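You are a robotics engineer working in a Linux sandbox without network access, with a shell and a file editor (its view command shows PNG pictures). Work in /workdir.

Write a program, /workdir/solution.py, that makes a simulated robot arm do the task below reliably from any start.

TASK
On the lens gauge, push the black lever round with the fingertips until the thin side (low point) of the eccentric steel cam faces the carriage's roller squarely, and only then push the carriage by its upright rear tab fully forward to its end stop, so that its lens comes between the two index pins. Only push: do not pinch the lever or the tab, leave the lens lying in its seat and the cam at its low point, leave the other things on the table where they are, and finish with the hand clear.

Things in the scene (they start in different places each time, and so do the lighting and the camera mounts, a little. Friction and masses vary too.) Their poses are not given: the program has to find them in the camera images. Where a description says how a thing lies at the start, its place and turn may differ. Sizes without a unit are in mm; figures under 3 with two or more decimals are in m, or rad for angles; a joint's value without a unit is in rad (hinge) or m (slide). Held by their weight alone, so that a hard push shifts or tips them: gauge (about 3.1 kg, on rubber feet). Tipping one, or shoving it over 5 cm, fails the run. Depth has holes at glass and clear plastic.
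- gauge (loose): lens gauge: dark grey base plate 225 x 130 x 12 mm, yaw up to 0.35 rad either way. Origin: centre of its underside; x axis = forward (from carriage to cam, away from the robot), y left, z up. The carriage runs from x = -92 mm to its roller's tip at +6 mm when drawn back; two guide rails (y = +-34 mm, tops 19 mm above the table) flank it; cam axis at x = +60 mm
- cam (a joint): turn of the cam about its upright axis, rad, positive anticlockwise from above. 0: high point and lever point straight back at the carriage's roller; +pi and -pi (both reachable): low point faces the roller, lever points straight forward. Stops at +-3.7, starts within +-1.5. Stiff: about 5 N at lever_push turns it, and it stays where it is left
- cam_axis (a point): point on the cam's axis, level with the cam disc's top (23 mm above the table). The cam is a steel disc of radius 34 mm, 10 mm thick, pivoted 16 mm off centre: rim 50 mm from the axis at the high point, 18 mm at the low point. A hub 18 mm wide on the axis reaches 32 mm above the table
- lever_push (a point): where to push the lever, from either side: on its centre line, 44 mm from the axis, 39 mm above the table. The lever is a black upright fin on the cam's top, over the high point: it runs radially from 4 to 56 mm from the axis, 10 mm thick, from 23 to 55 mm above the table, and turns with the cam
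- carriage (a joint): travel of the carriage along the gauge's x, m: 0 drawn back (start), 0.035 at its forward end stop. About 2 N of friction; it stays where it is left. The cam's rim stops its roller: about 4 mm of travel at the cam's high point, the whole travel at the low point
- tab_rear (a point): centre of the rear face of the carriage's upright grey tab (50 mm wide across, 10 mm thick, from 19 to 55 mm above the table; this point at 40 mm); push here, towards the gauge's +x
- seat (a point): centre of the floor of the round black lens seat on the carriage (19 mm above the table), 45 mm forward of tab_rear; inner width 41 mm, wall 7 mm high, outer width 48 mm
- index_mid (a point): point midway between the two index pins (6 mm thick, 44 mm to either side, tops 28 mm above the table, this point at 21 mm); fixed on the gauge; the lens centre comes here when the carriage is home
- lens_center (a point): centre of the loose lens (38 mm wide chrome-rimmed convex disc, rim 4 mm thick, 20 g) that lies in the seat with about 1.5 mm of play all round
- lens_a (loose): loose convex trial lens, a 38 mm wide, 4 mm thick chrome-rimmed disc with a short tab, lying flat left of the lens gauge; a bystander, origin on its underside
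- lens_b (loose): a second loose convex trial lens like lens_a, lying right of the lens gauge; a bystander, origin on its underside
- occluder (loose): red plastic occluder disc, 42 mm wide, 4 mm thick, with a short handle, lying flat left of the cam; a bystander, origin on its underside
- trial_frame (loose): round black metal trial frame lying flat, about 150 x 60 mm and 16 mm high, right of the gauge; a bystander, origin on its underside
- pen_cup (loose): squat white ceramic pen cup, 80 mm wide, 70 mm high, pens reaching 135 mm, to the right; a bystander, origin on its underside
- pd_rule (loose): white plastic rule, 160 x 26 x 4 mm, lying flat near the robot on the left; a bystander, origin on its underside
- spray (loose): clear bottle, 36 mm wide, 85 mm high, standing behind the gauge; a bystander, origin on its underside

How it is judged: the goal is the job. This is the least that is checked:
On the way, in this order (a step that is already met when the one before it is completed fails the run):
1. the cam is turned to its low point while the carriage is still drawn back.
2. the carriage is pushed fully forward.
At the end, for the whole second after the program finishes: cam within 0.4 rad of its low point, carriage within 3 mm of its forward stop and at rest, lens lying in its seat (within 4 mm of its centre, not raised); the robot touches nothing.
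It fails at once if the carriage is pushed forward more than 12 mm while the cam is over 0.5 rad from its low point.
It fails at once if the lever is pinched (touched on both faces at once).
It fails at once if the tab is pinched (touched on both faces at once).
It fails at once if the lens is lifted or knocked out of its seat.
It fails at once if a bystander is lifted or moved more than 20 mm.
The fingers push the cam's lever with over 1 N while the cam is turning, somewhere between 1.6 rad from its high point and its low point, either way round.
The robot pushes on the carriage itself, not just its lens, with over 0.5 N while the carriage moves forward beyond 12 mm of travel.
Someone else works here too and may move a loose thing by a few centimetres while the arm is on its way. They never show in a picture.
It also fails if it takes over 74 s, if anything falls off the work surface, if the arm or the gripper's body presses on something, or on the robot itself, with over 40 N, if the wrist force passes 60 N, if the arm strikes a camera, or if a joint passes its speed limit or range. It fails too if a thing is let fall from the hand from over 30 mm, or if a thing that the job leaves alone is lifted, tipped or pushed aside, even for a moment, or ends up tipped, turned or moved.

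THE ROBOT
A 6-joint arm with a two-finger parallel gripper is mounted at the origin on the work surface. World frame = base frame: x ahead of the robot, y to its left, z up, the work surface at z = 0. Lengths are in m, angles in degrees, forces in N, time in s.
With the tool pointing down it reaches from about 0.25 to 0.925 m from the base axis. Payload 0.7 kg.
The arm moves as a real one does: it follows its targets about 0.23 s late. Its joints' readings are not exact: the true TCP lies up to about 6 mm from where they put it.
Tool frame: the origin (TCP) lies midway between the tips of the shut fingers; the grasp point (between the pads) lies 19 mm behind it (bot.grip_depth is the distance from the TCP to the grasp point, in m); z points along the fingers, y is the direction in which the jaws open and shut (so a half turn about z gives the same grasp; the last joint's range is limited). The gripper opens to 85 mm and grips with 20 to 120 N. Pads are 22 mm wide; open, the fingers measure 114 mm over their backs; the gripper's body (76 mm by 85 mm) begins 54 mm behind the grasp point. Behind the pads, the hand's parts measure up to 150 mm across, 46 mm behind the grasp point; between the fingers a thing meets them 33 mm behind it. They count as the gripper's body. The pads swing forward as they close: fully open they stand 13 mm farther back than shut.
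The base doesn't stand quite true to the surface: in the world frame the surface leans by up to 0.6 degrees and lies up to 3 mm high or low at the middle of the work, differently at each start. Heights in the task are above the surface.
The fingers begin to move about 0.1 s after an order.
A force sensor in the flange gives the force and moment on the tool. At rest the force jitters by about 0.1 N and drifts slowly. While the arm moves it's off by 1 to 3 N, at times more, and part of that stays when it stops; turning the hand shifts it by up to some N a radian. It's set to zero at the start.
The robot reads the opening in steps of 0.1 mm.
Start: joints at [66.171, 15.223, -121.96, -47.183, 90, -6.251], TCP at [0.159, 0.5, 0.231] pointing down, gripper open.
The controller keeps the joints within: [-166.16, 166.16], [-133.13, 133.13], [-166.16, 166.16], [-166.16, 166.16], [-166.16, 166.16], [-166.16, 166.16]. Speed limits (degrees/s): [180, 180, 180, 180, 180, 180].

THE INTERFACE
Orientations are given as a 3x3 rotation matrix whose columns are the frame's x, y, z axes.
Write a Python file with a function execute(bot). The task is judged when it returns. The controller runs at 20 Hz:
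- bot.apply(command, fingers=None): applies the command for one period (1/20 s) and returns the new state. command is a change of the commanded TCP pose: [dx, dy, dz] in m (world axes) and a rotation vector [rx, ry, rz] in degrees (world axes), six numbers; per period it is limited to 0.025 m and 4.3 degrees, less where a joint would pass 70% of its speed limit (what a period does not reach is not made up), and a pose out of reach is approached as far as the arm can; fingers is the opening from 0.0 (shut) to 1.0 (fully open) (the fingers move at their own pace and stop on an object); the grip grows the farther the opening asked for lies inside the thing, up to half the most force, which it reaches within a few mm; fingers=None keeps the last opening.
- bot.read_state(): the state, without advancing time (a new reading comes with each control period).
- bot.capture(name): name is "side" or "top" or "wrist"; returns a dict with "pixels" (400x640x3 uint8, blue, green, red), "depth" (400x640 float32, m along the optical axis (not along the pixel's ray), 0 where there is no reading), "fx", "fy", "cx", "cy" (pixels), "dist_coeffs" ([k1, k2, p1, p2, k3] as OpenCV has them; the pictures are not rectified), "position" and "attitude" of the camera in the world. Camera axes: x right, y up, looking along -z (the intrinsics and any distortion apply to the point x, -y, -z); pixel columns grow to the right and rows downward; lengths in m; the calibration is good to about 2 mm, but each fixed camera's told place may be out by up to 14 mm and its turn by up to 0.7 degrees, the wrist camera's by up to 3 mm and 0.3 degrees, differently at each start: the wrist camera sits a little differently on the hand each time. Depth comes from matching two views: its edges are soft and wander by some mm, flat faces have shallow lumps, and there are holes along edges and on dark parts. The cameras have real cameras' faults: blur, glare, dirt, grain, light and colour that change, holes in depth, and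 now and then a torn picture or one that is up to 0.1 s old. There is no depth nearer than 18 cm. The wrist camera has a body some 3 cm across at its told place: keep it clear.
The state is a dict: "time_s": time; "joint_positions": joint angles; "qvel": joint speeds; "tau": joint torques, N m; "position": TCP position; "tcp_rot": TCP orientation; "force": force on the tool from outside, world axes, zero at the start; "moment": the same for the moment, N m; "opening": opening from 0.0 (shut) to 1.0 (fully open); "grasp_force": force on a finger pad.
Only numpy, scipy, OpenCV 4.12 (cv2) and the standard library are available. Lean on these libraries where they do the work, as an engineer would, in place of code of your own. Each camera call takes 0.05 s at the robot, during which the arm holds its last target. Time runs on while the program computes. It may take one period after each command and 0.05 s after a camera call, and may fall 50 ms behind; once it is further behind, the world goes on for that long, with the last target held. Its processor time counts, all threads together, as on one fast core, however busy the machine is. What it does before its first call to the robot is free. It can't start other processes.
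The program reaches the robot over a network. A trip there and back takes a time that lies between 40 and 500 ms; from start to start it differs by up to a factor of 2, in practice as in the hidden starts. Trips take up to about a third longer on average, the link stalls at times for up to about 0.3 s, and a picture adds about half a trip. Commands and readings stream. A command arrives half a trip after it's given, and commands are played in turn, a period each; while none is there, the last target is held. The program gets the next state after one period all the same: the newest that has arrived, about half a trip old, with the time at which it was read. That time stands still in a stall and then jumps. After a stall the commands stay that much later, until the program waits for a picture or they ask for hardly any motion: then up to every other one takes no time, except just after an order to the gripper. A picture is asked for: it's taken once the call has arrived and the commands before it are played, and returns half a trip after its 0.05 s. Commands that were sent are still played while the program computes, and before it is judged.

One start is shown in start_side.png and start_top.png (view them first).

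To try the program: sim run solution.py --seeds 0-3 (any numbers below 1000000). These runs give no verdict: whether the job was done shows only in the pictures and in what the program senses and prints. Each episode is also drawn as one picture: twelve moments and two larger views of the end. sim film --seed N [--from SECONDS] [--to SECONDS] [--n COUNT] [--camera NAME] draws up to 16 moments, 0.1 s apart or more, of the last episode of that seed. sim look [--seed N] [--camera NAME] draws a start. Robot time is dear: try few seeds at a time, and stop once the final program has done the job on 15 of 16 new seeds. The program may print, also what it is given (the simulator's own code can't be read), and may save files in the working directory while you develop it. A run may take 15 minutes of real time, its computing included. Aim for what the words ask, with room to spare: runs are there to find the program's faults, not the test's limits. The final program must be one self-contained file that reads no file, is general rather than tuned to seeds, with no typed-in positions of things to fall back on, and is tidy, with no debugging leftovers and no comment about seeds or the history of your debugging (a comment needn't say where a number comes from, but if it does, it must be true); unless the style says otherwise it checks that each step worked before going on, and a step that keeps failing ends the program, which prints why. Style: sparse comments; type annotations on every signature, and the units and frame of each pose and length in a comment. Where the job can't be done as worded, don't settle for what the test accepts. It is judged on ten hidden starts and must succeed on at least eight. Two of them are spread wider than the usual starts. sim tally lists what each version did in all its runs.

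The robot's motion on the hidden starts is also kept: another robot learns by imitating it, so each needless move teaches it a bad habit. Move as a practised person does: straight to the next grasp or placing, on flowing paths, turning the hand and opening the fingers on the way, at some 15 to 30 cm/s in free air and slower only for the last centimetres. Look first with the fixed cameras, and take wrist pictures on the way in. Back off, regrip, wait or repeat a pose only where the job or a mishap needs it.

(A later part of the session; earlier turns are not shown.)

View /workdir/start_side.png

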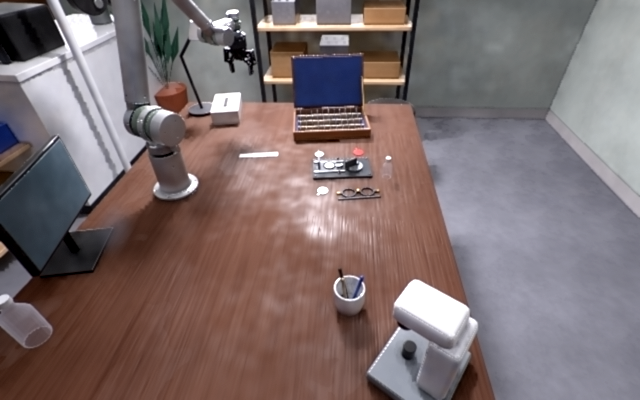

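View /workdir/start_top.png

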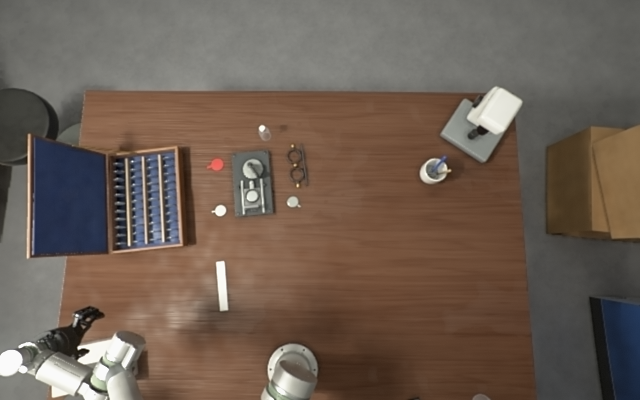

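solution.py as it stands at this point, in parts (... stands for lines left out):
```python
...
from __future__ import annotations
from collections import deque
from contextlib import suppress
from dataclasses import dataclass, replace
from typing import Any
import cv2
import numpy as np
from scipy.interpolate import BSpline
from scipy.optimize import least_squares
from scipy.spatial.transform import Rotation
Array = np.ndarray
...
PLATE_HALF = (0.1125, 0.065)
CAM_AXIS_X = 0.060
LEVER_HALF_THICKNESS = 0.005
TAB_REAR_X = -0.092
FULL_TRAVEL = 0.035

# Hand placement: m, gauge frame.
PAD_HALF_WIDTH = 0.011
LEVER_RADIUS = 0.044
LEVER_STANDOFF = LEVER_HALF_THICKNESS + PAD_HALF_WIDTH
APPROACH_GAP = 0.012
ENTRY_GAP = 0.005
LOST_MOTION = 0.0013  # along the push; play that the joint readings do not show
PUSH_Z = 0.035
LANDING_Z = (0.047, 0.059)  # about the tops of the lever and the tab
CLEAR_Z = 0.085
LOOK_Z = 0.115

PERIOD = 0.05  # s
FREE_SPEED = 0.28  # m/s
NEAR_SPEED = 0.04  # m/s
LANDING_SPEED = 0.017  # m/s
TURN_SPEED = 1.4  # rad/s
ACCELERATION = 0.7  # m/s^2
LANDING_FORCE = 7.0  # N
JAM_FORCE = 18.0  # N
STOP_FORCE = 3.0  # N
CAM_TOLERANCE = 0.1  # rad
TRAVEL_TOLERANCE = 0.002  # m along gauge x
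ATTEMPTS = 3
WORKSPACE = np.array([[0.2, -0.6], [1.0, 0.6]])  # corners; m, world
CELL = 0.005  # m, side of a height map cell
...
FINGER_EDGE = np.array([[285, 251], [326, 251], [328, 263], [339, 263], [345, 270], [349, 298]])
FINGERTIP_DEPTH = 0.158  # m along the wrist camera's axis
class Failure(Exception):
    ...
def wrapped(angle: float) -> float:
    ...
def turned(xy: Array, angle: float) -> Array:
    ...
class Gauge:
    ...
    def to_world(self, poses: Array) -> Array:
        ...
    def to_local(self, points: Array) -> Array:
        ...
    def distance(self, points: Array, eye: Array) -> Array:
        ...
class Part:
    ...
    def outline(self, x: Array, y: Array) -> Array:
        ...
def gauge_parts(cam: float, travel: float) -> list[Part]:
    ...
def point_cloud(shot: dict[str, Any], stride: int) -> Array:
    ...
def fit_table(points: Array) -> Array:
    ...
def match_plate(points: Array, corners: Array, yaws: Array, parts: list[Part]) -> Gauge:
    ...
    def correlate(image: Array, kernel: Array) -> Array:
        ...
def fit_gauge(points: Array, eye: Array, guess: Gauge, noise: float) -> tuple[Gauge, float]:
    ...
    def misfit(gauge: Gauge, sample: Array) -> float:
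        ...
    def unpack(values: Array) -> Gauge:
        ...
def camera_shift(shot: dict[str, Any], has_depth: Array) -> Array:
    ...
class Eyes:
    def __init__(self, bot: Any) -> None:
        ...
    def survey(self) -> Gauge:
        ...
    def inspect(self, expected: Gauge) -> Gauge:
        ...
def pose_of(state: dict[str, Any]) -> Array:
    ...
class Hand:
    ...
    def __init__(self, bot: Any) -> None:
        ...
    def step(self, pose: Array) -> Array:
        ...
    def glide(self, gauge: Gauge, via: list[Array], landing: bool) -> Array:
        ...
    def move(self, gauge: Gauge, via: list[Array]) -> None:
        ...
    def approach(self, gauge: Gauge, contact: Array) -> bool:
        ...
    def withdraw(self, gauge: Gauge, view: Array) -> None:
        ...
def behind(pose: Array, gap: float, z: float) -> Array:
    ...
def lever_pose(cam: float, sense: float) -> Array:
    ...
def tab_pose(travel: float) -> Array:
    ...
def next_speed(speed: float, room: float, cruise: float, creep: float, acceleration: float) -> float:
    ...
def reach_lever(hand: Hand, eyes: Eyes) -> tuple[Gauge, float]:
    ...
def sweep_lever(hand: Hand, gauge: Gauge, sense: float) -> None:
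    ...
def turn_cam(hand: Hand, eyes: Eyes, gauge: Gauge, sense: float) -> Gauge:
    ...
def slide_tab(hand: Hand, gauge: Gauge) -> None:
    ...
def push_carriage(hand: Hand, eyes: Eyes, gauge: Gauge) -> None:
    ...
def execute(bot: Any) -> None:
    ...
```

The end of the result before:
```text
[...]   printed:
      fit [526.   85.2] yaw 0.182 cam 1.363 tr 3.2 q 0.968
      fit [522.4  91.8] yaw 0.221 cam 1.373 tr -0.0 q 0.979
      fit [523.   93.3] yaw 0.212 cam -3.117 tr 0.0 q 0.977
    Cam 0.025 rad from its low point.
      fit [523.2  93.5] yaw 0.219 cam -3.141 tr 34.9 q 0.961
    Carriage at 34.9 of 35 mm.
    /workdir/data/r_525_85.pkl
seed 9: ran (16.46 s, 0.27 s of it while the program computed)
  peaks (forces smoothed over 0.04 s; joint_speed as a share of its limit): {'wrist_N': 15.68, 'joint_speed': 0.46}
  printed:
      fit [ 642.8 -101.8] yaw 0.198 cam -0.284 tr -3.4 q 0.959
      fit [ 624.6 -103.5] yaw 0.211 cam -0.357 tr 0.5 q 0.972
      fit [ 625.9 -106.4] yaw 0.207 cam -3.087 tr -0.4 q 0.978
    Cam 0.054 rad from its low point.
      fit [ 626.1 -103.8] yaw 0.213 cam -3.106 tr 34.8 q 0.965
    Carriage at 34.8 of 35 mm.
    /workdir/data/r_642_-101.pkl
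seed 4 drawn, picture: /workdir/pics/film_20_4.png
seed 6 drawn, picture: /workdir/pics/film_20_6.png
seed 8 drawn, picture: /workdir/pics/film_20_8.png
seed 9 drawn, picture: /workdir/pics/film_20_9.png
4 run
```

```bash
cd /workdir; sed -i 's/# along the push; play that the joint readings do not show/# allowance for play, along the push/' solution.py; sed -n '1,62p;215,500p' solution.py; sim run solution.py --seeds 100-107
```

```text
"""Turn the lens gauge's cam to its low point, then push its carriage home, with shut fingertips.

Lengths are in m and angles in rad unless noted. Frames: "world" is the robot's base frame;
"gauge" has its origin under the middle of the base plate, x towards the cam and z up.
"""
from __future__ import annotations

from collections import deque
from contextlib import suppress
from dataclasses import dataclass, replace
from typing import Any

import cv2
import numpy as np
from scipy.interpolate import BSpline
from scipy.optimize import least_squares
from scipy.spatial.transform import Rotation

Array = np.ndarray

# Gauge geometry: m, gauge frame.
PLATE_HALF = (0.1125, 0.065)
CAM_AXIS_X = 0.060
LEVER_HALF_THICKNESS = 0.005
TAB_REAR_X = -0.092
FULL_TRAVEL = 0.035

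# Hand placement: m, gauge frame.
PAD_HALF_WIDTH = 0.011
LEVER_RADIUS = 0.044
LEVER_STANDOFF = LEVER_HALF_THICKNESS + PAD_HALF_WIDTH
APPROACH_GAP = 0.012
ENTRY_GAP = 0.005
LOST_MOTION = 0.0013  # allowance for play, along the push
PUSH_Z = 0.035
LANDING_Z = (0.047, 0.059)  # about the tops of the lever and the tab
CLEAR_Z = 0.085
LOOK_Z = 0.115

PERIOD = 0.05  # s
FREE_SPEED = 0.28  # m/s
NEAR_SPEED = 0.04  # m/s
LANDING_SPEED = 0.017  # m/s
TURN_SPEED = 1.4  # rad/s
ACCELERATION = 0.7  # m/s^2
LANDING_FORCE = 7.0  # N
JAM_FORCE = 18.0  # N
STOP_FORCE = 3.0  # N

CAM_TOLERANCE = 0.1  # rad
TRAVEL_TOLERANCE = 0.002  # m along gauge x
ATTEMPTS = 3

WORKSPACE = np.array([[0.2, -0.6], [1.0, 0.6]])  # corners; m, world
CELL = 0.005  # m, side of a height map cell

# Top and right edge of the shut fingers in a picture from the wrist camera's told place: px.
FINGER_EDGE = np.array([[285, 251], [326, 251], [328, 263], [339, 263], [345, 270], [349, 298]])
FINGERTIP_DEPTH = 0.158  # m along the wrist camera's axis


class Failure(Exception):
    raised = local[:, 2] > 0.007
    if raised.sum() < 300:
        raise Failure("the gauge is not in the picture")

    def misfit(gauge: Gauge, sample: Array) -> float:
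        return float(np.minimum(np.abs(gauge.distance(sample, eye)), 0.015).sum())

    def unpack(values: Array) -> Gauge:
        return Gauge(values[:2], values[2], guess.table, values[3], values[4])

    front, rear = points[local[:, 0] > 0.005][:800], points[local[:, 0] < 0.005][:800]
    guess = min((replace(guess, cam=cam) for cam in np.arange(-np.pi, np.pi, np.pi / 16)),
                key=lambda gauge: misfit(gauge, front))
    guess = min((replace(guess, travel=travel) for travel in np.linspace(0, FULL_TRAVEL, 8)),
                key=lambda gauge: misfit(gauge, rear))
    fit = least_squares(lambda values: unpack(values).distance(points, eye),
                        np.r_[guess.xy, guess.yaw, guess.cam, guess.travel], loss="soft_l1",
                        f_scale=noise, x_scale=[1, 1, 12, 30, 1], ftol=1e-4, max_nfev=15)
    gauge = replace(unpack(fit.x), cam=wrapped(fit.x[3]))
    return gauge, float(np.mean(np.abs(fit.fun[raised]) < 2 * noise))


def camera_shift(shot: dict[str, Any], has_depth: Array) -> Array:
    """The wrist camera's true place less its told one (m, world), from the fingers' hole in the depth."""
    reach = 18  # px
    hand = np.zeros(has_depth.shape, np.uint8)
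    (left, top), (right, bottom) = FINGER_EDGE[0], FINGER_EDGE[-1]
    cv2.fillPoly(hand, [np.int32([*FINGER_EDGE, (left, bottom)])], 1)
    template = np.float32(cv2.dilate(hand, np.ones((7, 7), np.uint8))) - 3 * np.float32(hand)
    template = template[top - 3:bottom, left:right + 4]
    patch = has_depth[top - 3 - reach:bottom + reach, left - reach:right + 4 + reach]
    _, score, _, place = cv2.minMaxLoc(cv2.matchTemplate(np.float32(patch), template, cv2.TM_CCORR))
    if score < 0.3 * np.sum(template > 0):
        return np.zeros(3)
    shift = np.array([(reach - place[0]) / shot["fx"], (place[1] - reach) / shot["fy"], 0])
    return np.asarray(shot["attitude"]) @ shift * FINGERTIP_DEPTH


class Eyes:
    def __init__(self, bot: Any) -> None:
        self.bot = bot
        self.depth_masks: list[Array] = []

    def survey(self) -> Gauge:
        """Find the gauge with a fixed camera."""
        for name in ("top", "side") * ATTEMPTS:
            shot = self.bot.capture(name)
            with suppress(Failure):
                points = point_cloud(shot, 1)
                guess = match_plate(points, WORKSPACE, np.linspace(-0.6, 0.6, 9), gauge_parts(0.0, 0.0))
                gauge, explained = fit_gauge(points, shot["position"], guess, 0.003)
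                if explained > 0.8:
                    return gauge
        raise Failure("the fixed cameras do not show the gauge")

    def inspect(self, expected: Gauge) -> Gauge:
        """Measure the gauge with the wrist camera; the fingers must be shut."""
        corners = expected.xy + [[-0.21], [0.21]]  # m, world
        yaws = expected.yaw + np.linspace(-0.36, 0.36, 7)
        for _ in range(2 * ATTEMPTS):
            shot = self.bot.capture("wrist")
            self.depth_masks.append(shot["depth"] > 0)
            eye = shot["position"] + camera_shift(shot, np.mean(self.depth_masks, axis=0))
            with suppress(Failure):
                points = point_cloud({**shot, "position": eye}, 2)
                guess = match_plate(points, corners, yaws, gauge_parts(expected.cam, expected.travel))
                gauge, explained = fit_gauge(points, eye, guess, 0.001)
                if explained > 0.93 and -0.004 < gauge.travel < FULL_TRAVEL + 0.004:
                    return gauge
        raise Failure("the wrist pictures do not match the gauge")


def pose_of(state: dict[str, Any]) -> Array:
    """The TCP's x, y, z (m) and tool x's yaw (rad); world."""
    return np.r_[state["position"], np.arctan2(state["tcp_rot"][1][0], state["tcp_rot"][0][0])]


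class Hand:
    """Moves the shut hand, pointing down. A pose is the TCP's x, y, z (m) and tool x's yaw (rad)."""

    def __init__(self, bot: Any) -> None:
        self.bot = bot
        state = bot.read_state()
        self.rotation = np.asarray(state["tcp_rot"])  # commanded, world
        self.pose = pose_of(state)  # commanded, world
        self.measured = self.pose  # world
        self.forces = deque([state["force"]], maxlen=16)  # N, world

    def step(self, pose: Array) -> Array:
        """Command pose (world) for one period and return the recent rise in force (N, world)."""
        rotation = Rotation.from_euler("xz", [np.pi, pose[3]]).as_matrix()
        turn = Rotation.from_matrix(rotation @ self.rotation.T).as_rotvec(degrees=True)
        state = self.bot.apply(np.r_[pose[:3] - self.pose[:3], turn], fingers=0.0)
        self.pose, self.rotation, self.measured = pose, rotation, pose_of(state)
        self.forces.append(state["force"])
        return state["force"] - np.median(self.forces, axis=0)

    def glide(self, gauge: Gauge, via: list[Array], landing: bool) -> Array:
        """One pose (world) per period along a curve that rounds the via poses (gauge frame)."""
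        control = np.vstack([self.pose, gauge.to_world(via)])
        degree = min(2, len(via))
        knots = np.pad(np.linspace(0, 1, len(control) - degree + 1), degree, mode="edge")
        path = BSpline(knots, control, degree)(np.linspace(0, 1, 200))
        change = np.diff(path, axis=0)
        # A turn counts as the distance (m) that takes as long.
        lengths = np.maximum(np.linalg.norm(change[:, :3], axis=1),
                             np.abs(change[:, 3]) * FREE_SPEED / TURN_SPEED) + 1e-9
        along = np.r_[0, np.cumsum(lengths)]
        limit = np.r_[0, np.full(len(path) - 2, FREE_SPEED), 0]
        if landing:
            height = gauge.to_local(path[:, :3])[:, 2]  # m, gauge frame
            limit[height < LANDING_Z[1]] = LANDING_SPEED
            limit[height < LANDING_Z[0]] = NEAR_SPEED
        speed = np.sqrt(np.min(limit ** 2 + 2 * ACCELERATION * np.abs(along - along[:, None]), axis=1))
        times = np.r_[0, np.cumsum(2 * lengths / (speed[1:] + speed[:-1]))]
        ticks = np.linspace(0, times[-1], int(times[-1] / PERIOD) + 2)[1:]
        return np.column_stack([np.interp(ticks, times, column) for column in path.T])

    def move(self, gauge: Gauge, via: list[Array]) -> None:
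        """Move through free air and steady at the last of the via poses (gauge frame)."""
        path = self.glide(gauge, via, landing=False)
        for pose in (*path, path[-1], path[-1]):
            self.step(pose)

    def approach(self, gauge: Gauge, contact: Array) -> bool:
        """Come down just behind the contact pose (gauge frame); False if the fingers land on something."""
        via = [behind(contact, APPROACH_GAP, z) for z in (CLEAR_Z, PUSH_Z + 0.015, PUSH_Z)]
        for pose in self.glide(gauge, [*via, behind(contact, ENTRY_GAP, PUSH_Z)], landing=True):
            if self.step(pose)[2] > LANDING_FORCE:
                print("The fingers landed on something.")
                self.step(self.pose + [0, 0, 0.02, 0])  # m, world
                return False
        return True

    def withdraw(self, gauge: Gauge, view: Array) -> None:
        """Ease off the part just pushed and rise to the view pose (gauge frame)."""
        here = np.r_[gauge.to_local(self.pose[:3]), self.pose[3] - gauge.yaw]
        self.move(gauge, [behind(here, APPROACH_GAP, here[2]), behind(here, APPROACH_GAP, LOOK_Z), view])


def behind(pose: Array, gap: float, z: float) -> Array:
    """The pose set back by gap (m) against its pushing direction, at height z (m); gauge frame."""
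    return np.r_[pose[:2] - turned(np.array([gap, 0]), pose[3]), z, pose[3]]


def lever_pose(cam: float, sense: float) -> Array:
    """Hand pose (gauge frame) against the lever at cam (rad); sense is +1 to push anticlockwise."""
    xy = turned(np.array([-LEVER_RADIUS, sense * LEVER_STANDOFF]), cam) + [CAM_AXIS_X, 0]
    return np.r_[xy, PUSH_Z, cam - sense * np.pi / 2]


def tab_pose(travel: float) -> Array:
    """Hand pose (gauge frame) against the tab at the carriage's travel (m)."""
    return np.array([TAB_REAR_X + travel - PAD_HALF_WIDTH, 0, PUSH_Z, 0])


def next_speed(speed: float, room: float, cruise: float, creep: float, acceleration: float) -> float:
    """Speed for the next period, such that it is down to creep within room (all in m or all in rad; s)."""
    braking = np.sqrt(creep ** 2 + 2 * acceleration * max(room - speed * PERIOD, 0))
    return min(speed + acceleration * PERIOD, cruise, braking)


def reach_lever(hand: Hand, eyes: Eyes) -> tuple[Gauge, float]:
    """Bring the hand over the lever; returns the gauge as seen from there and the sense to turn in."""
    gauge = eyes.survey()
    for _ in range(ATTEMPTS):
        sense = np.copysign(1.0, gauge.cam)
        hand.move(gauge, [behind(lever_pose(gauge.cam, sense), APPROACH_GAP, LOOK_Z)])
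        aimed_at = gauge.xy
        try:
            gauge = eyes.inspect(gauge)
        except Failure as failure:
            print(f"Searching again: {failure}.")
            gauge = eyes.survey()
            continue
        if np.linalg.norm(gauge.xy - aimed_at) < 0.06 and sense * gauge.cam > -0.2:  # m, world; rad
            return gauge, sense
    raise Failure("could not get a close view of the lever")


def sweep_lever(hand: Hand, gauge: Gauge, sense: float) -> None:
    """Push the lever round to the low point, turning the hand with it. Angles count in that sense."""
    angle = sense * gauge.cam - ENTRY_GAP / LEVER_RADIUS
    speed, goal = NEAR_SPEED / LEVER_RADIUS, np.pi
    while angle < goal:
        speed = next_speed(speed, goal - angle, TURN_SPEED, creep=0.15, acceleration=2.0)
        angle += speed * PERIOD
        rise = hand.step(gauge.to_world(lever_pose(sense * angle, sense)))
        if np.linalg.norm(rise) > JAM_FORCE:
            print("The lever resists.")
            return
        # The arm yields under load but the hand's yaw does not: their mismatch is the angle to make up.
        from_axis = gauge.to_local(hand.measured[:3])[:2] - [CAM_AXIS_X, 0]  # m, gauge frame
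        ahead = turned(from_axis, gauge.yaw - hand.measured[3])[0]  # m along tool x
        goal = np.pi + np.clip((LOST_MOTION - LEVER_STANDOFF - ahead) / LEVER_RADIUS, -0.1, 0.3)


def turn_cam(hand: Hand, eyes: Eyes, gauge: Gauge, sense: float) -> Gauge:
    for _ in range(ATTEMPTS):
        if hand.approach(gauge, lever_pose(gauge.cam, sense)):
            sweep_lever(hand, gauge, sense)
            gauge = replace(gauge, cam=np.pi)
        hand.withdraw(gauge, np.array([0, 0, LOOK_Z, 0.7 * sense]))  # half way to the tab; gauge frame
        gauge = eyes.inspect(gauge)
        error = np.pi - abs(gauge.cam)
        print(f"Cam {error:.3f} rad from its low point.")
        if error < CAM_TOLERANCE:
            return gauge
        sense = np.copysign(1.0, gauge.cam)
    raise Failure("the cam does not come to its low point")


def slide_tab(hand: Hand, gauge: Gauge) -> None:
    """Push the tab forward, creeping at the last, until the end stop is felt."""
    travel, speed = gauge.travel - ENTRY_GAP, NEAR_SPEED  # m and m/s along gauge x
    while travel < FULL_TRAVEL + 0.006:
        speed = next_speed(speed, FULL_TRAVEL - 0.002 - travel, NEAR_SPEED, creep=0.004, acceleration=0.12)
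        travel += speed * PERIOD
        rise = hand.step(gauge.to_world(tab_pose(travel)))
        resistance = -turned(rise[:2], -gauge.yaw)[0]  # N against gauge x
        near_stop = gauge.to_local(hand.measured[:3])[0] > tab_pose(FULL_TRAVEL - 0.006)[0]
        if resistance > (STOP_FORCE if near_stop else JAM_FORCE):
            return


def push_carriage(hand: Hand, eyes: Eyes, gauge: Gauge) -> None:
    for _ in range(ATTEMPTS):
        if hand.approach(gauge, tab_pose(gauge.travel)):
            slide_tab(hand, gauge)
            gauge = replace(gauge, travel=FULL_TRAVEL)
        hand.withdraw(gauge, behind(tab_pose(FULL_TRAVEL), APPROACH_GAP, LOOK_Z))
        gauge = eyes.inspect(gauge)
        print(f"Carriage at {1000 * gauge.travel:.1f} of {1000 * FULL_TRAVEL:.0f} mm.")
        if gauge.travel > FULL_TRAVEL - TRAVEL_TOLERANCE:
            return
    raise Failure("the carriage does not reach its end stop")


def execute(bot: Any) -> None:
    cv2.setNumThreads(1)
    hand, eyes = Hand(bot), Eyes(bot)
    try:
        gauge, sense = reach_lever(hand, eyes)
        gauge = turn_cam(hand, eyes, gauge, sense)
        push_carriage(hand, eyes, gauge)
    except Failure as failure:
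        print(f"Stopped: {failure}.")
seed 100: ran (15.29 s, 0.26 s of it while the program computed)
  peaks (forces smoothed over 0.04 s; joint_speed as a share of its limit): {'wrist_N': 9.79, 'joint_speed': 0.43}
  printed:
    Cam 0.001 rad from its low point.
    Carriage at 34.4 of 35 mm.
seed 101: ran (17.14 s, 0.32 s of it while the program computed)
  peaks (forces smoothed over 0.04 s; joint_speed as a share of its limit): {'wrist_N': 14.31, 'joint_speed': 0.46}
  printed:
    Cam 0.022 rad from its low point.
    Carriage at 34.7 of 35 mm.
seed 102: ran (16.8 s, 0.29 s of it while the program computed)
  peaks (forces smoothed over 0.04 s; joint_speed as a share of its limit): {'wrist_N': 22.93, 'joint_speed': 0.45}
  printed:
    Cam 0.039 rad from its low point.
    Carriage at 34.6 of 35 mm.
seed 103: ran (16.42 s, 0.25 s of it while the program computed)
  peaks (forces smoothed over 0.04 s; joint_speed as a share of its limit): {'wrist_N': 14.53, 'joint_speed': 0.45}
  printed:
    Cam 0.041 rad from its low point.
    Carriage at 35.1 of 35 mm.
seed 104: ran (15.32 s, 0.28 s of it while the program computed)
  peaks (forces smoothed over 0.04 s; joint_speed as a share of its limit): {'wrist_N': 10.21, 'joint_speed': 0.44}
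  printed:
    Cam 0.002 rad from its low point.
    Carriage at 34.5 of 35 mm.
seed 105: ran (16.18 s, 0.19 s of it while the program computed)
  peaks (forces smoothed over 0.04 s; joint_speed as a share of its limit): {'wrist_N': 16.2, 'joint_speed': 0.46}
  printed:
    Cam 0.016 rad from its low point.
    Carriage at 34.9 of 35 mm.
seed 106: ran (16.28 s, 0.21 s of it while the program computed)
  peaks (forces smoothed over 0.04 s; joint_speed as a share of its limit): {'wrist_N': 18.63, 'joint_speed': 0.46}
  printed:
    Cam 0.012 rad from its low point.
    Carriage at 34.3 of 35 mm.
seed 107: ran (16.47 s, 0.2 s of it while the program computed)
  peaks (forces smoothed over 0.04 s; joint_speed as a share of its limit): {'wrist_N': 18.16, 'joint_speed': 0.45}
  printed:
    Cam 0.032 rad from its low point.
    Carriage at 34.4 of 35 mm.
seed 100 drawn, picture: /workdir/pics/film_28_100.png
seed 101 drawn, picture: /workdir/pics/film_28_101.png
seed 102 drawn, picture: /workdir/pics/film_28_102.png
seed 103 drawn, picture: /workdir/pics/film_28_103.png
seed 104 drawn, picture: /workdir/pics/film_28_104.png
seed 105 drawn, picture: /workdir/pics/film_28_105.png
seed 106 drawn, picture: /workdir/pics/film_28_106.png
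seed 107 drawn, picture: /workdir/pics/film_28_107.png
8 run
```

```bash
cd /workdir; sim run solution.py --seeds 108-115; sim tally; python3 -c "
import cv2,glob,numpy as np
T=[cv2.resize(cv2.imread(glob.glob(f'pics/film_*_{s}.png')[0])[675:],(960,360),interpolation=cv2.INTER_AREA) for s in range(100,116)]
for n,k in(('a',0),('b',8)):cv2.imwrite(f'pics/{n}.png',np.vstack([np.hstack(T[k+i:k+i+2]) for i in range(0,8,2)]))"
```

View /workdir/pics/a.png

View /workdir/pics/b.png

```text
seed 108: ran (15.93 s, 0.2 s of it while the program computed)
  peaks (forces smoothed over 0.04 s; joint_speed as a share of its limit): {'wrist_N': 16.85, 'joint_speed': 0.44}
  printed:
    Cam 0.009 rad from its low point.
    Carriage at 34.7 of 35 mm.
seed 109: ran (15.99 s, 0.23 s of it while the program computed)
  peaks (forces smoothed over 0.04 s; joint_speed as a share of its limit): {'wrist_N': 21.99, 'joint_speed': 0.44}
  printed:
    Cam 0.006 rad from its low point.
    Carriage at 33.9 of 35 mm.
seed 110: ran (15.28 s, 0.23 s of it while the program computed)
  peaks (forces smoothed over 0.04 s; joint_speed as a share of its limit): {'wrist_N': 18.58, 'joint_speed': 0.45}
  printed:
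    Cam 0.015 rad from its low point.
    Carriage at 34.1 of 35 mm.
seed 111: ran (15.93 s, 0.21 s of it while the program computed)
  peaks (forces smoothed over 0.04 s; joint_speed as a share of its limit): {'wrist_N': 15.66, 'joint_speed': 0.47}
  printed:
    Cam 0.033 rad from its low point.
    Carriage at 34.4 of 35 mm.
seed 112: ran (15.48 s, 0.12 s of it while the program computed)
  peaks (forces smoothed over 0.04 s; joint_speed as a share of its limit): {'wrist_N': 17.11, 'joint_speed': 0.45}
  printed:
    Cam 0.028 rad from its low point.
    Carriage at 34.5 of 35 mm.
seed 113: ran (16.19 s, 0.23 s of it while the program computed)
  peaks (forces smoothed over 0.04 s; joint_speed as a share of its limit): {'wrist_N': 16.97, 'joint_speed': 0.45}
  printed:
    Cam 0.010 rad from its low point.
    Carriage at 34.4 of 35 mm.
seed 114: ran (15.54 s, 0.24 s of it while the program computed)
  peaks (forces smoothed over 0.04 s; joint_speed as a share of its limit): {'wrist_N': 14.13, 'joint_speed': 0.47}
  printed:
    Cam 0.003 rad from its low point.
    Carriage at 34.5 of 35 mm.
seed 115: ran (16.32 s, 0.24 s of it while the program computed)
  peaks (forces smoothed over 0.04 s; joint_speed as a share of its limit): {'wrist_N': 21.23, 'joint_speed': 0.44}
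  printed:
    Cam 0.010 rad from its low point.
    Carriage at 34.7 of 35 mm.
seed 108 drawn, picture: /workdir/pics/film_36_108.png
seed 109 drawn, picture: /workdir/pics/film_36_109.png
seed 110 drawn, picture: /workdir/pics/film_36_110.png
seed 111 drawn, picture: /workdir/pics/film_36_111.png
seed 112 drawn, picture: /workdir/pics/film_36_112.png
seed 113 drawn, picture: /workdir/pics/film_36_113.png
seed 114 drawn, picture: /workdir/pics/film_36_114.png
seed 115 drawn, picture: /workdir/pics/film_36_115.png
8 run
version 1, probe0.py: 1 runs, on seeds 0; peak wrist force 0 N, highest fall 0 mm, largest shift of a thing to be left alone 0 mm
version 2, probe1.py: 3 runs, on seeds 0-2; peak wrist force 1 N, highest fall 0 mm, largest shift of a thing to be left alone 0 mm
version 3, probe2.py: 1 runs, on seeds 1; peak wrist force 61 N, highest fall 0 mm, largest shift of a thing to be left alone 0 mm
version 4, probe2.py: 1 runs, on seeds 1; peak wrist force 44 N, highest fall 0 mm, largest shift of a thing to be left alone 0 mm
version 5, dev.py: 4 runs, on seeds 2-5; peak wrist force 14 N, highest fall 0 mm, largest shift of a thing to be left alone 0 mm
version 6, dev.py: 4 runs, on seeds 4,6-8; peak wrist force 23 N, highest fall 0 mm, largest shift of a thing to be left alone 0 mm
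version 7, fault.py: 1 runs, on seeds 0; peak wrist force 61 N, highest fall 0 mm, largest shift of a thing to be left alone 0 mm
version 8, fault.py: 1 runs, on seeds 0; peak wrist force 41 N, highest fall 0 mm, largest shift of a thing to be left alone 0 mm
version 9, dev.py: 4 runs, on seeds 4,6,8-9; peak wrist force 17 N, highest fall 0 mm, largest shift of a thing to be left alone 0 mm
version 10, solution.py as it stands: 16 runs, on seeds 100-115; peak wrist force 23 N, highest fall 0 mm, largest shift of a thing to be left alone 0 mm
```

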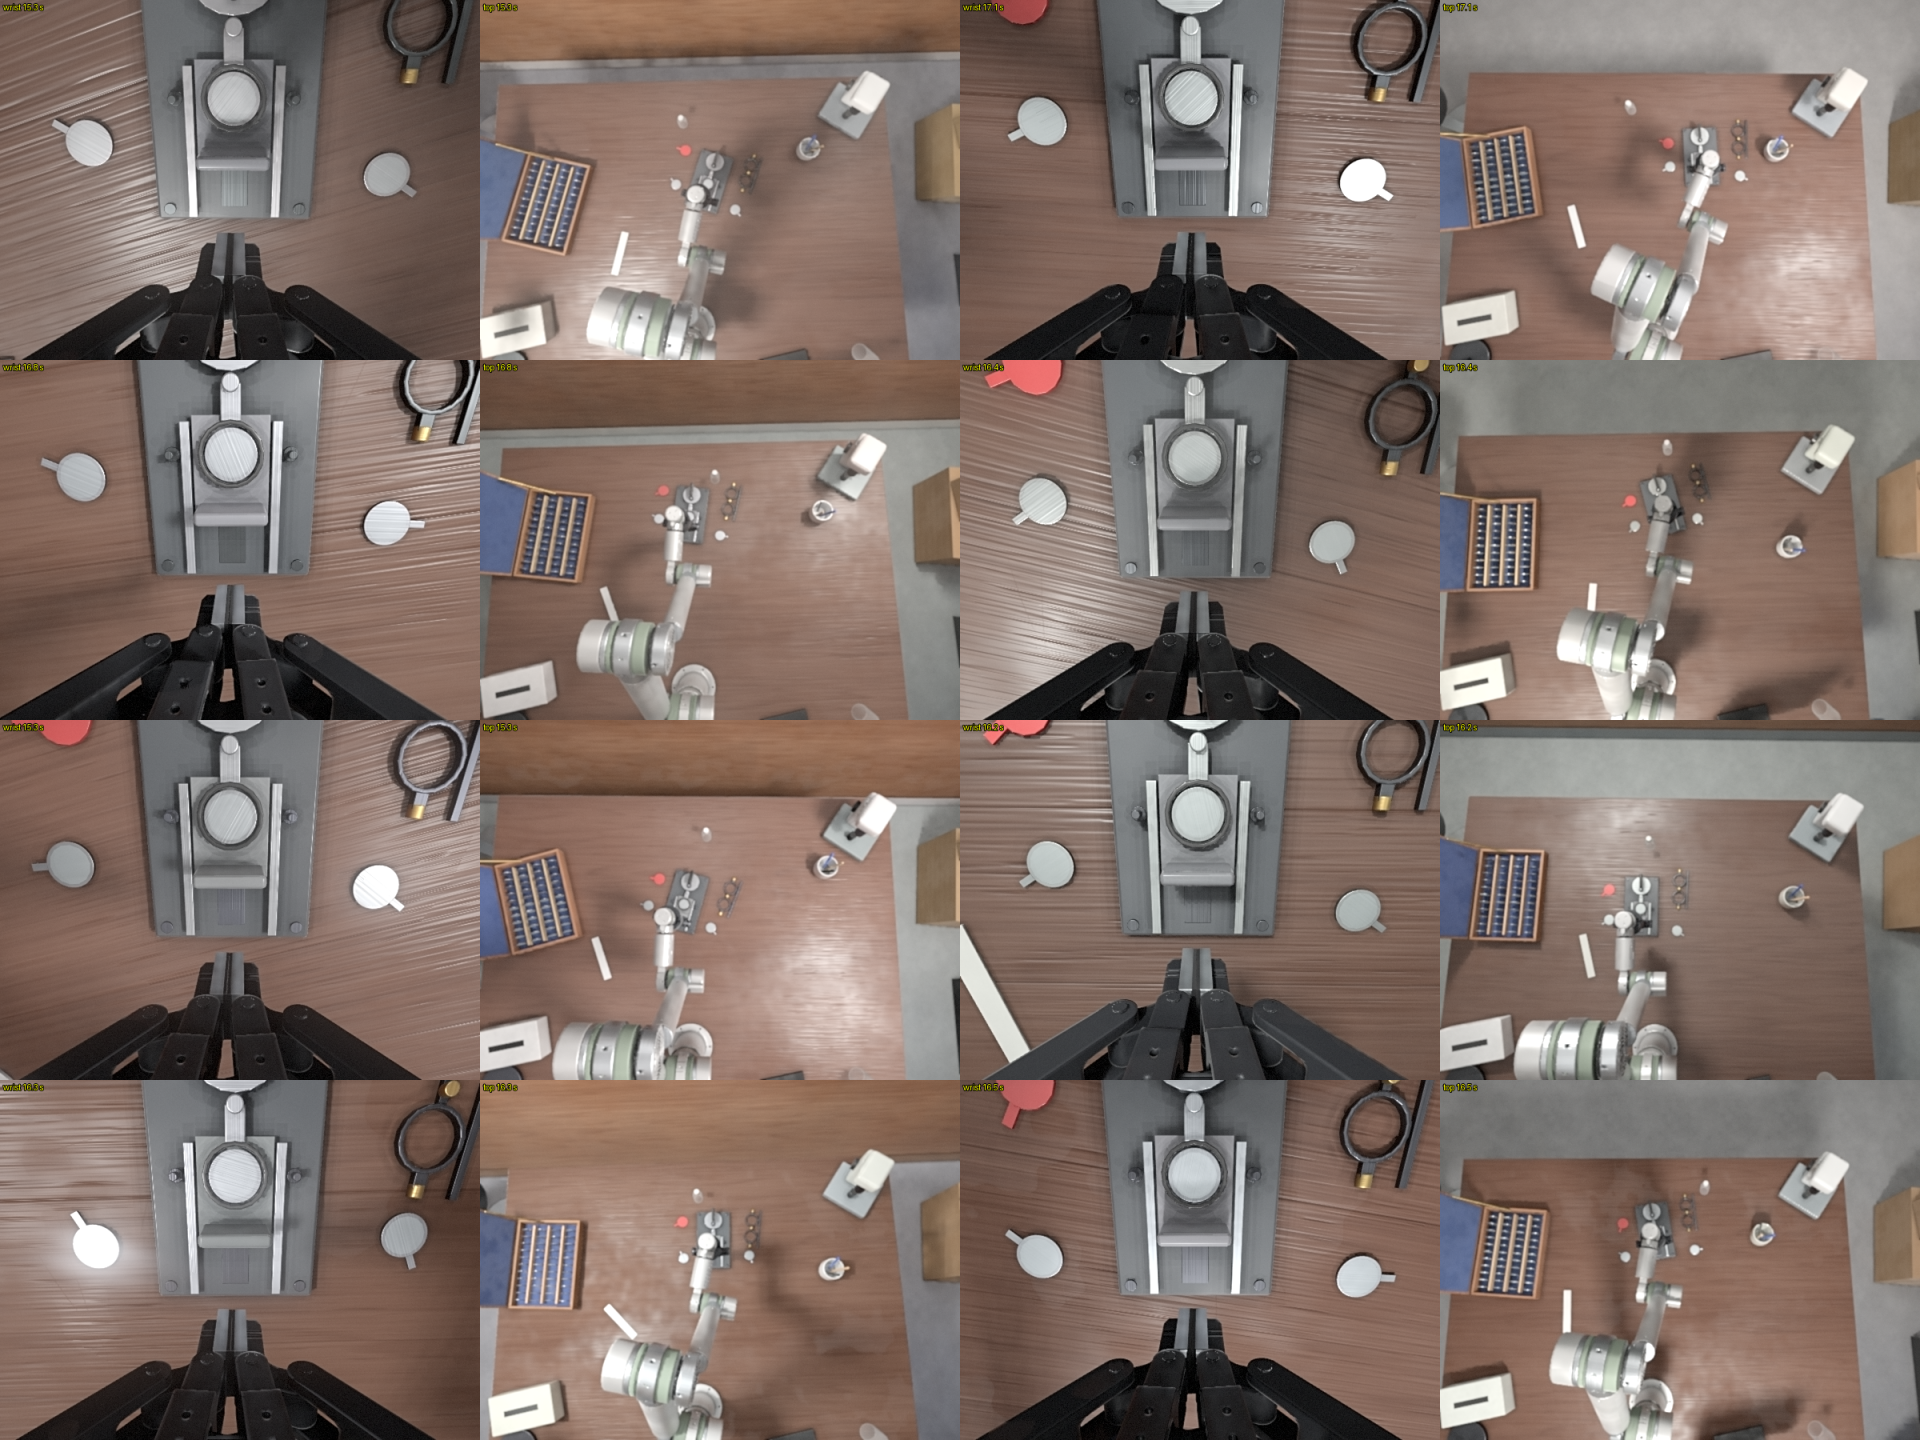

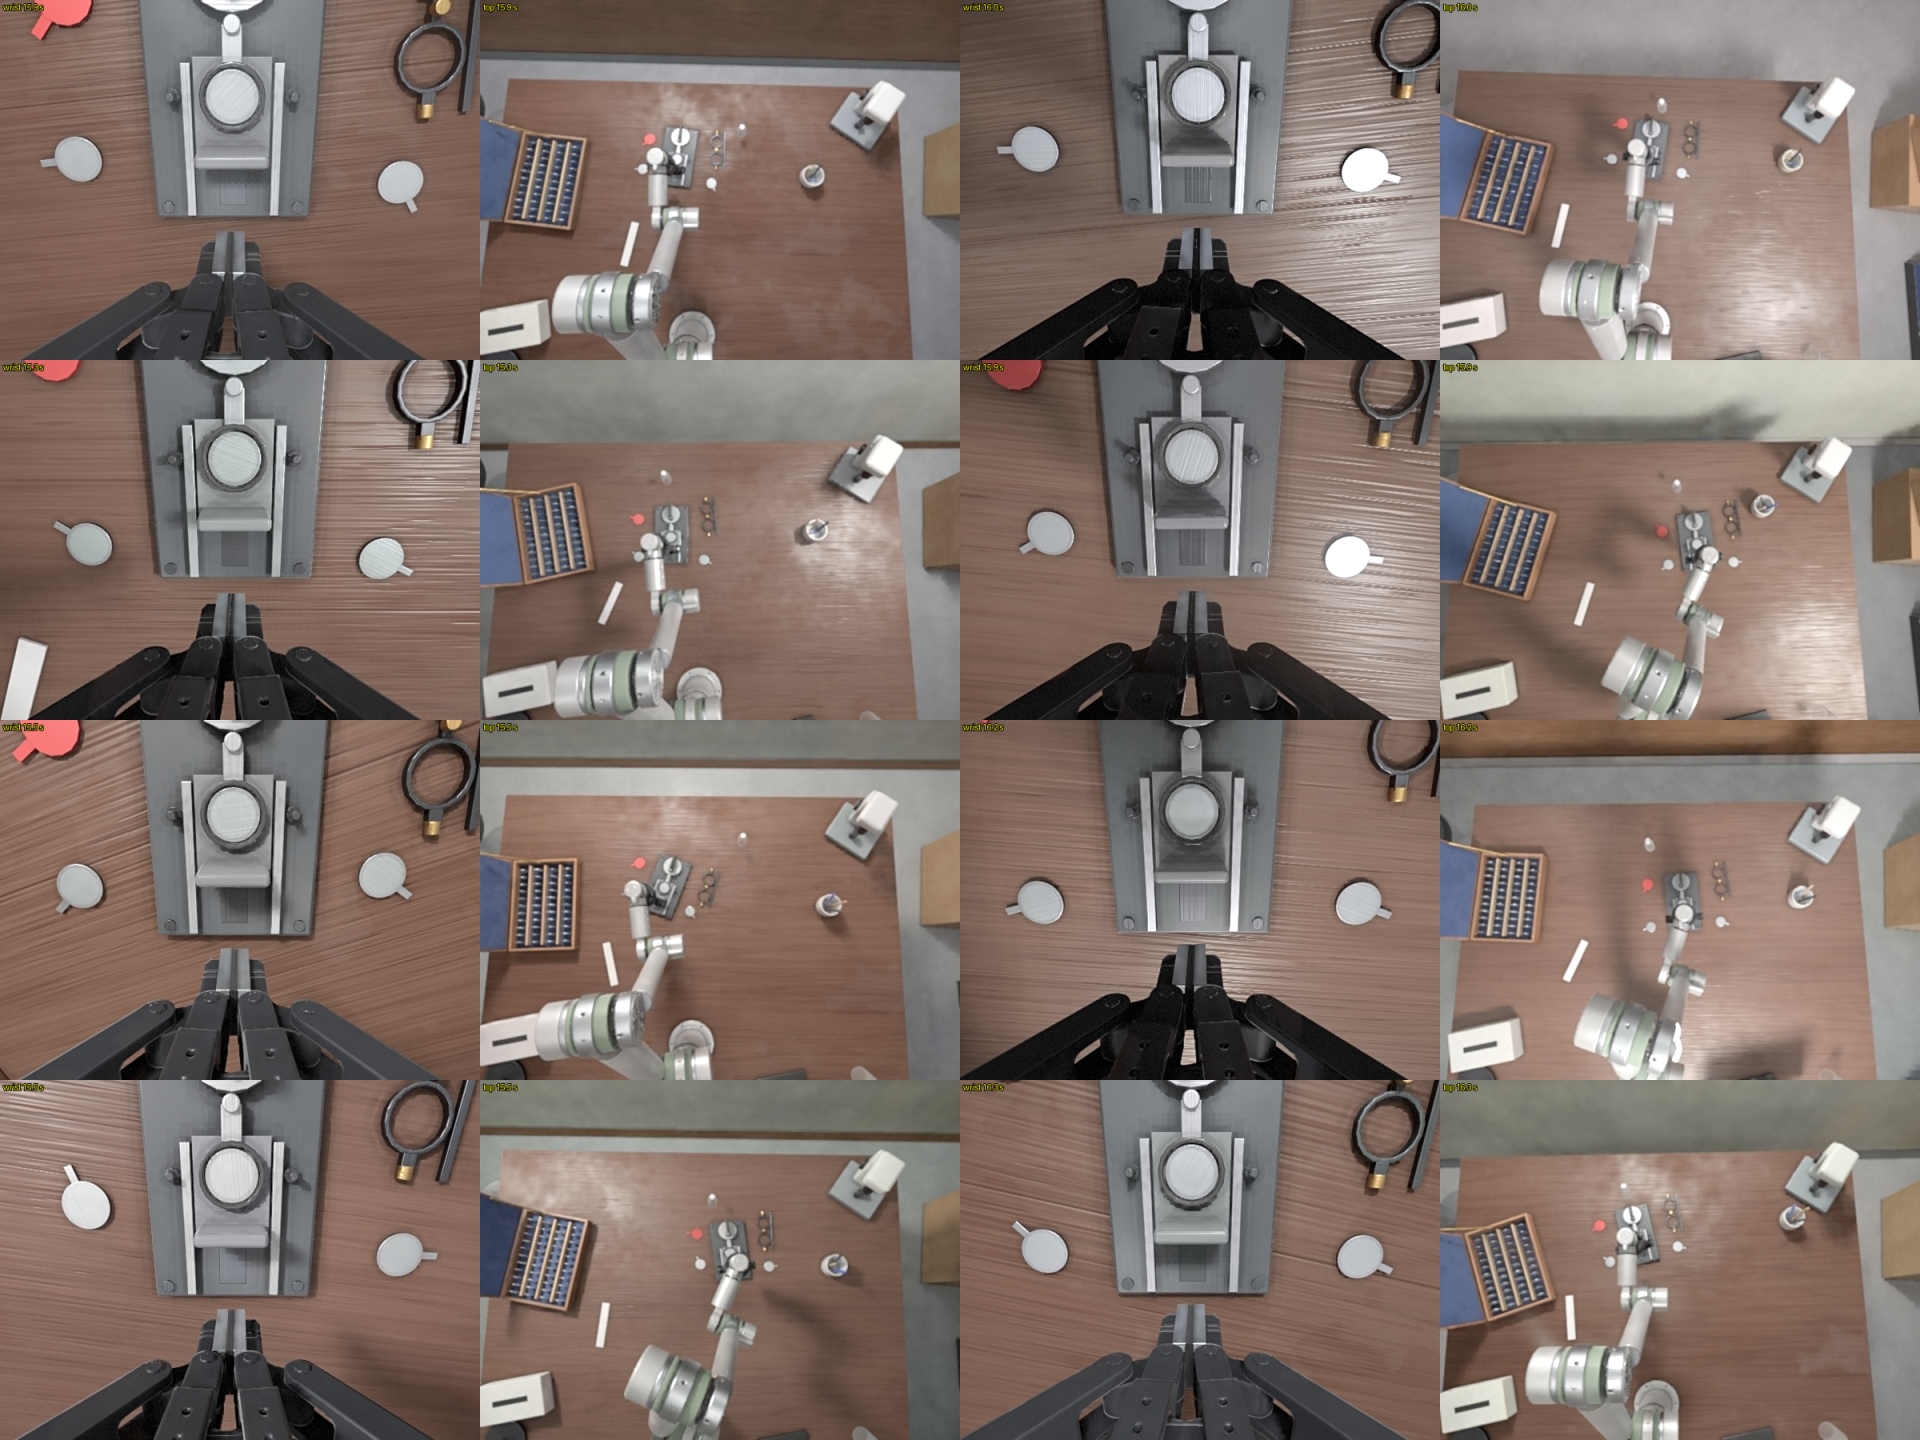

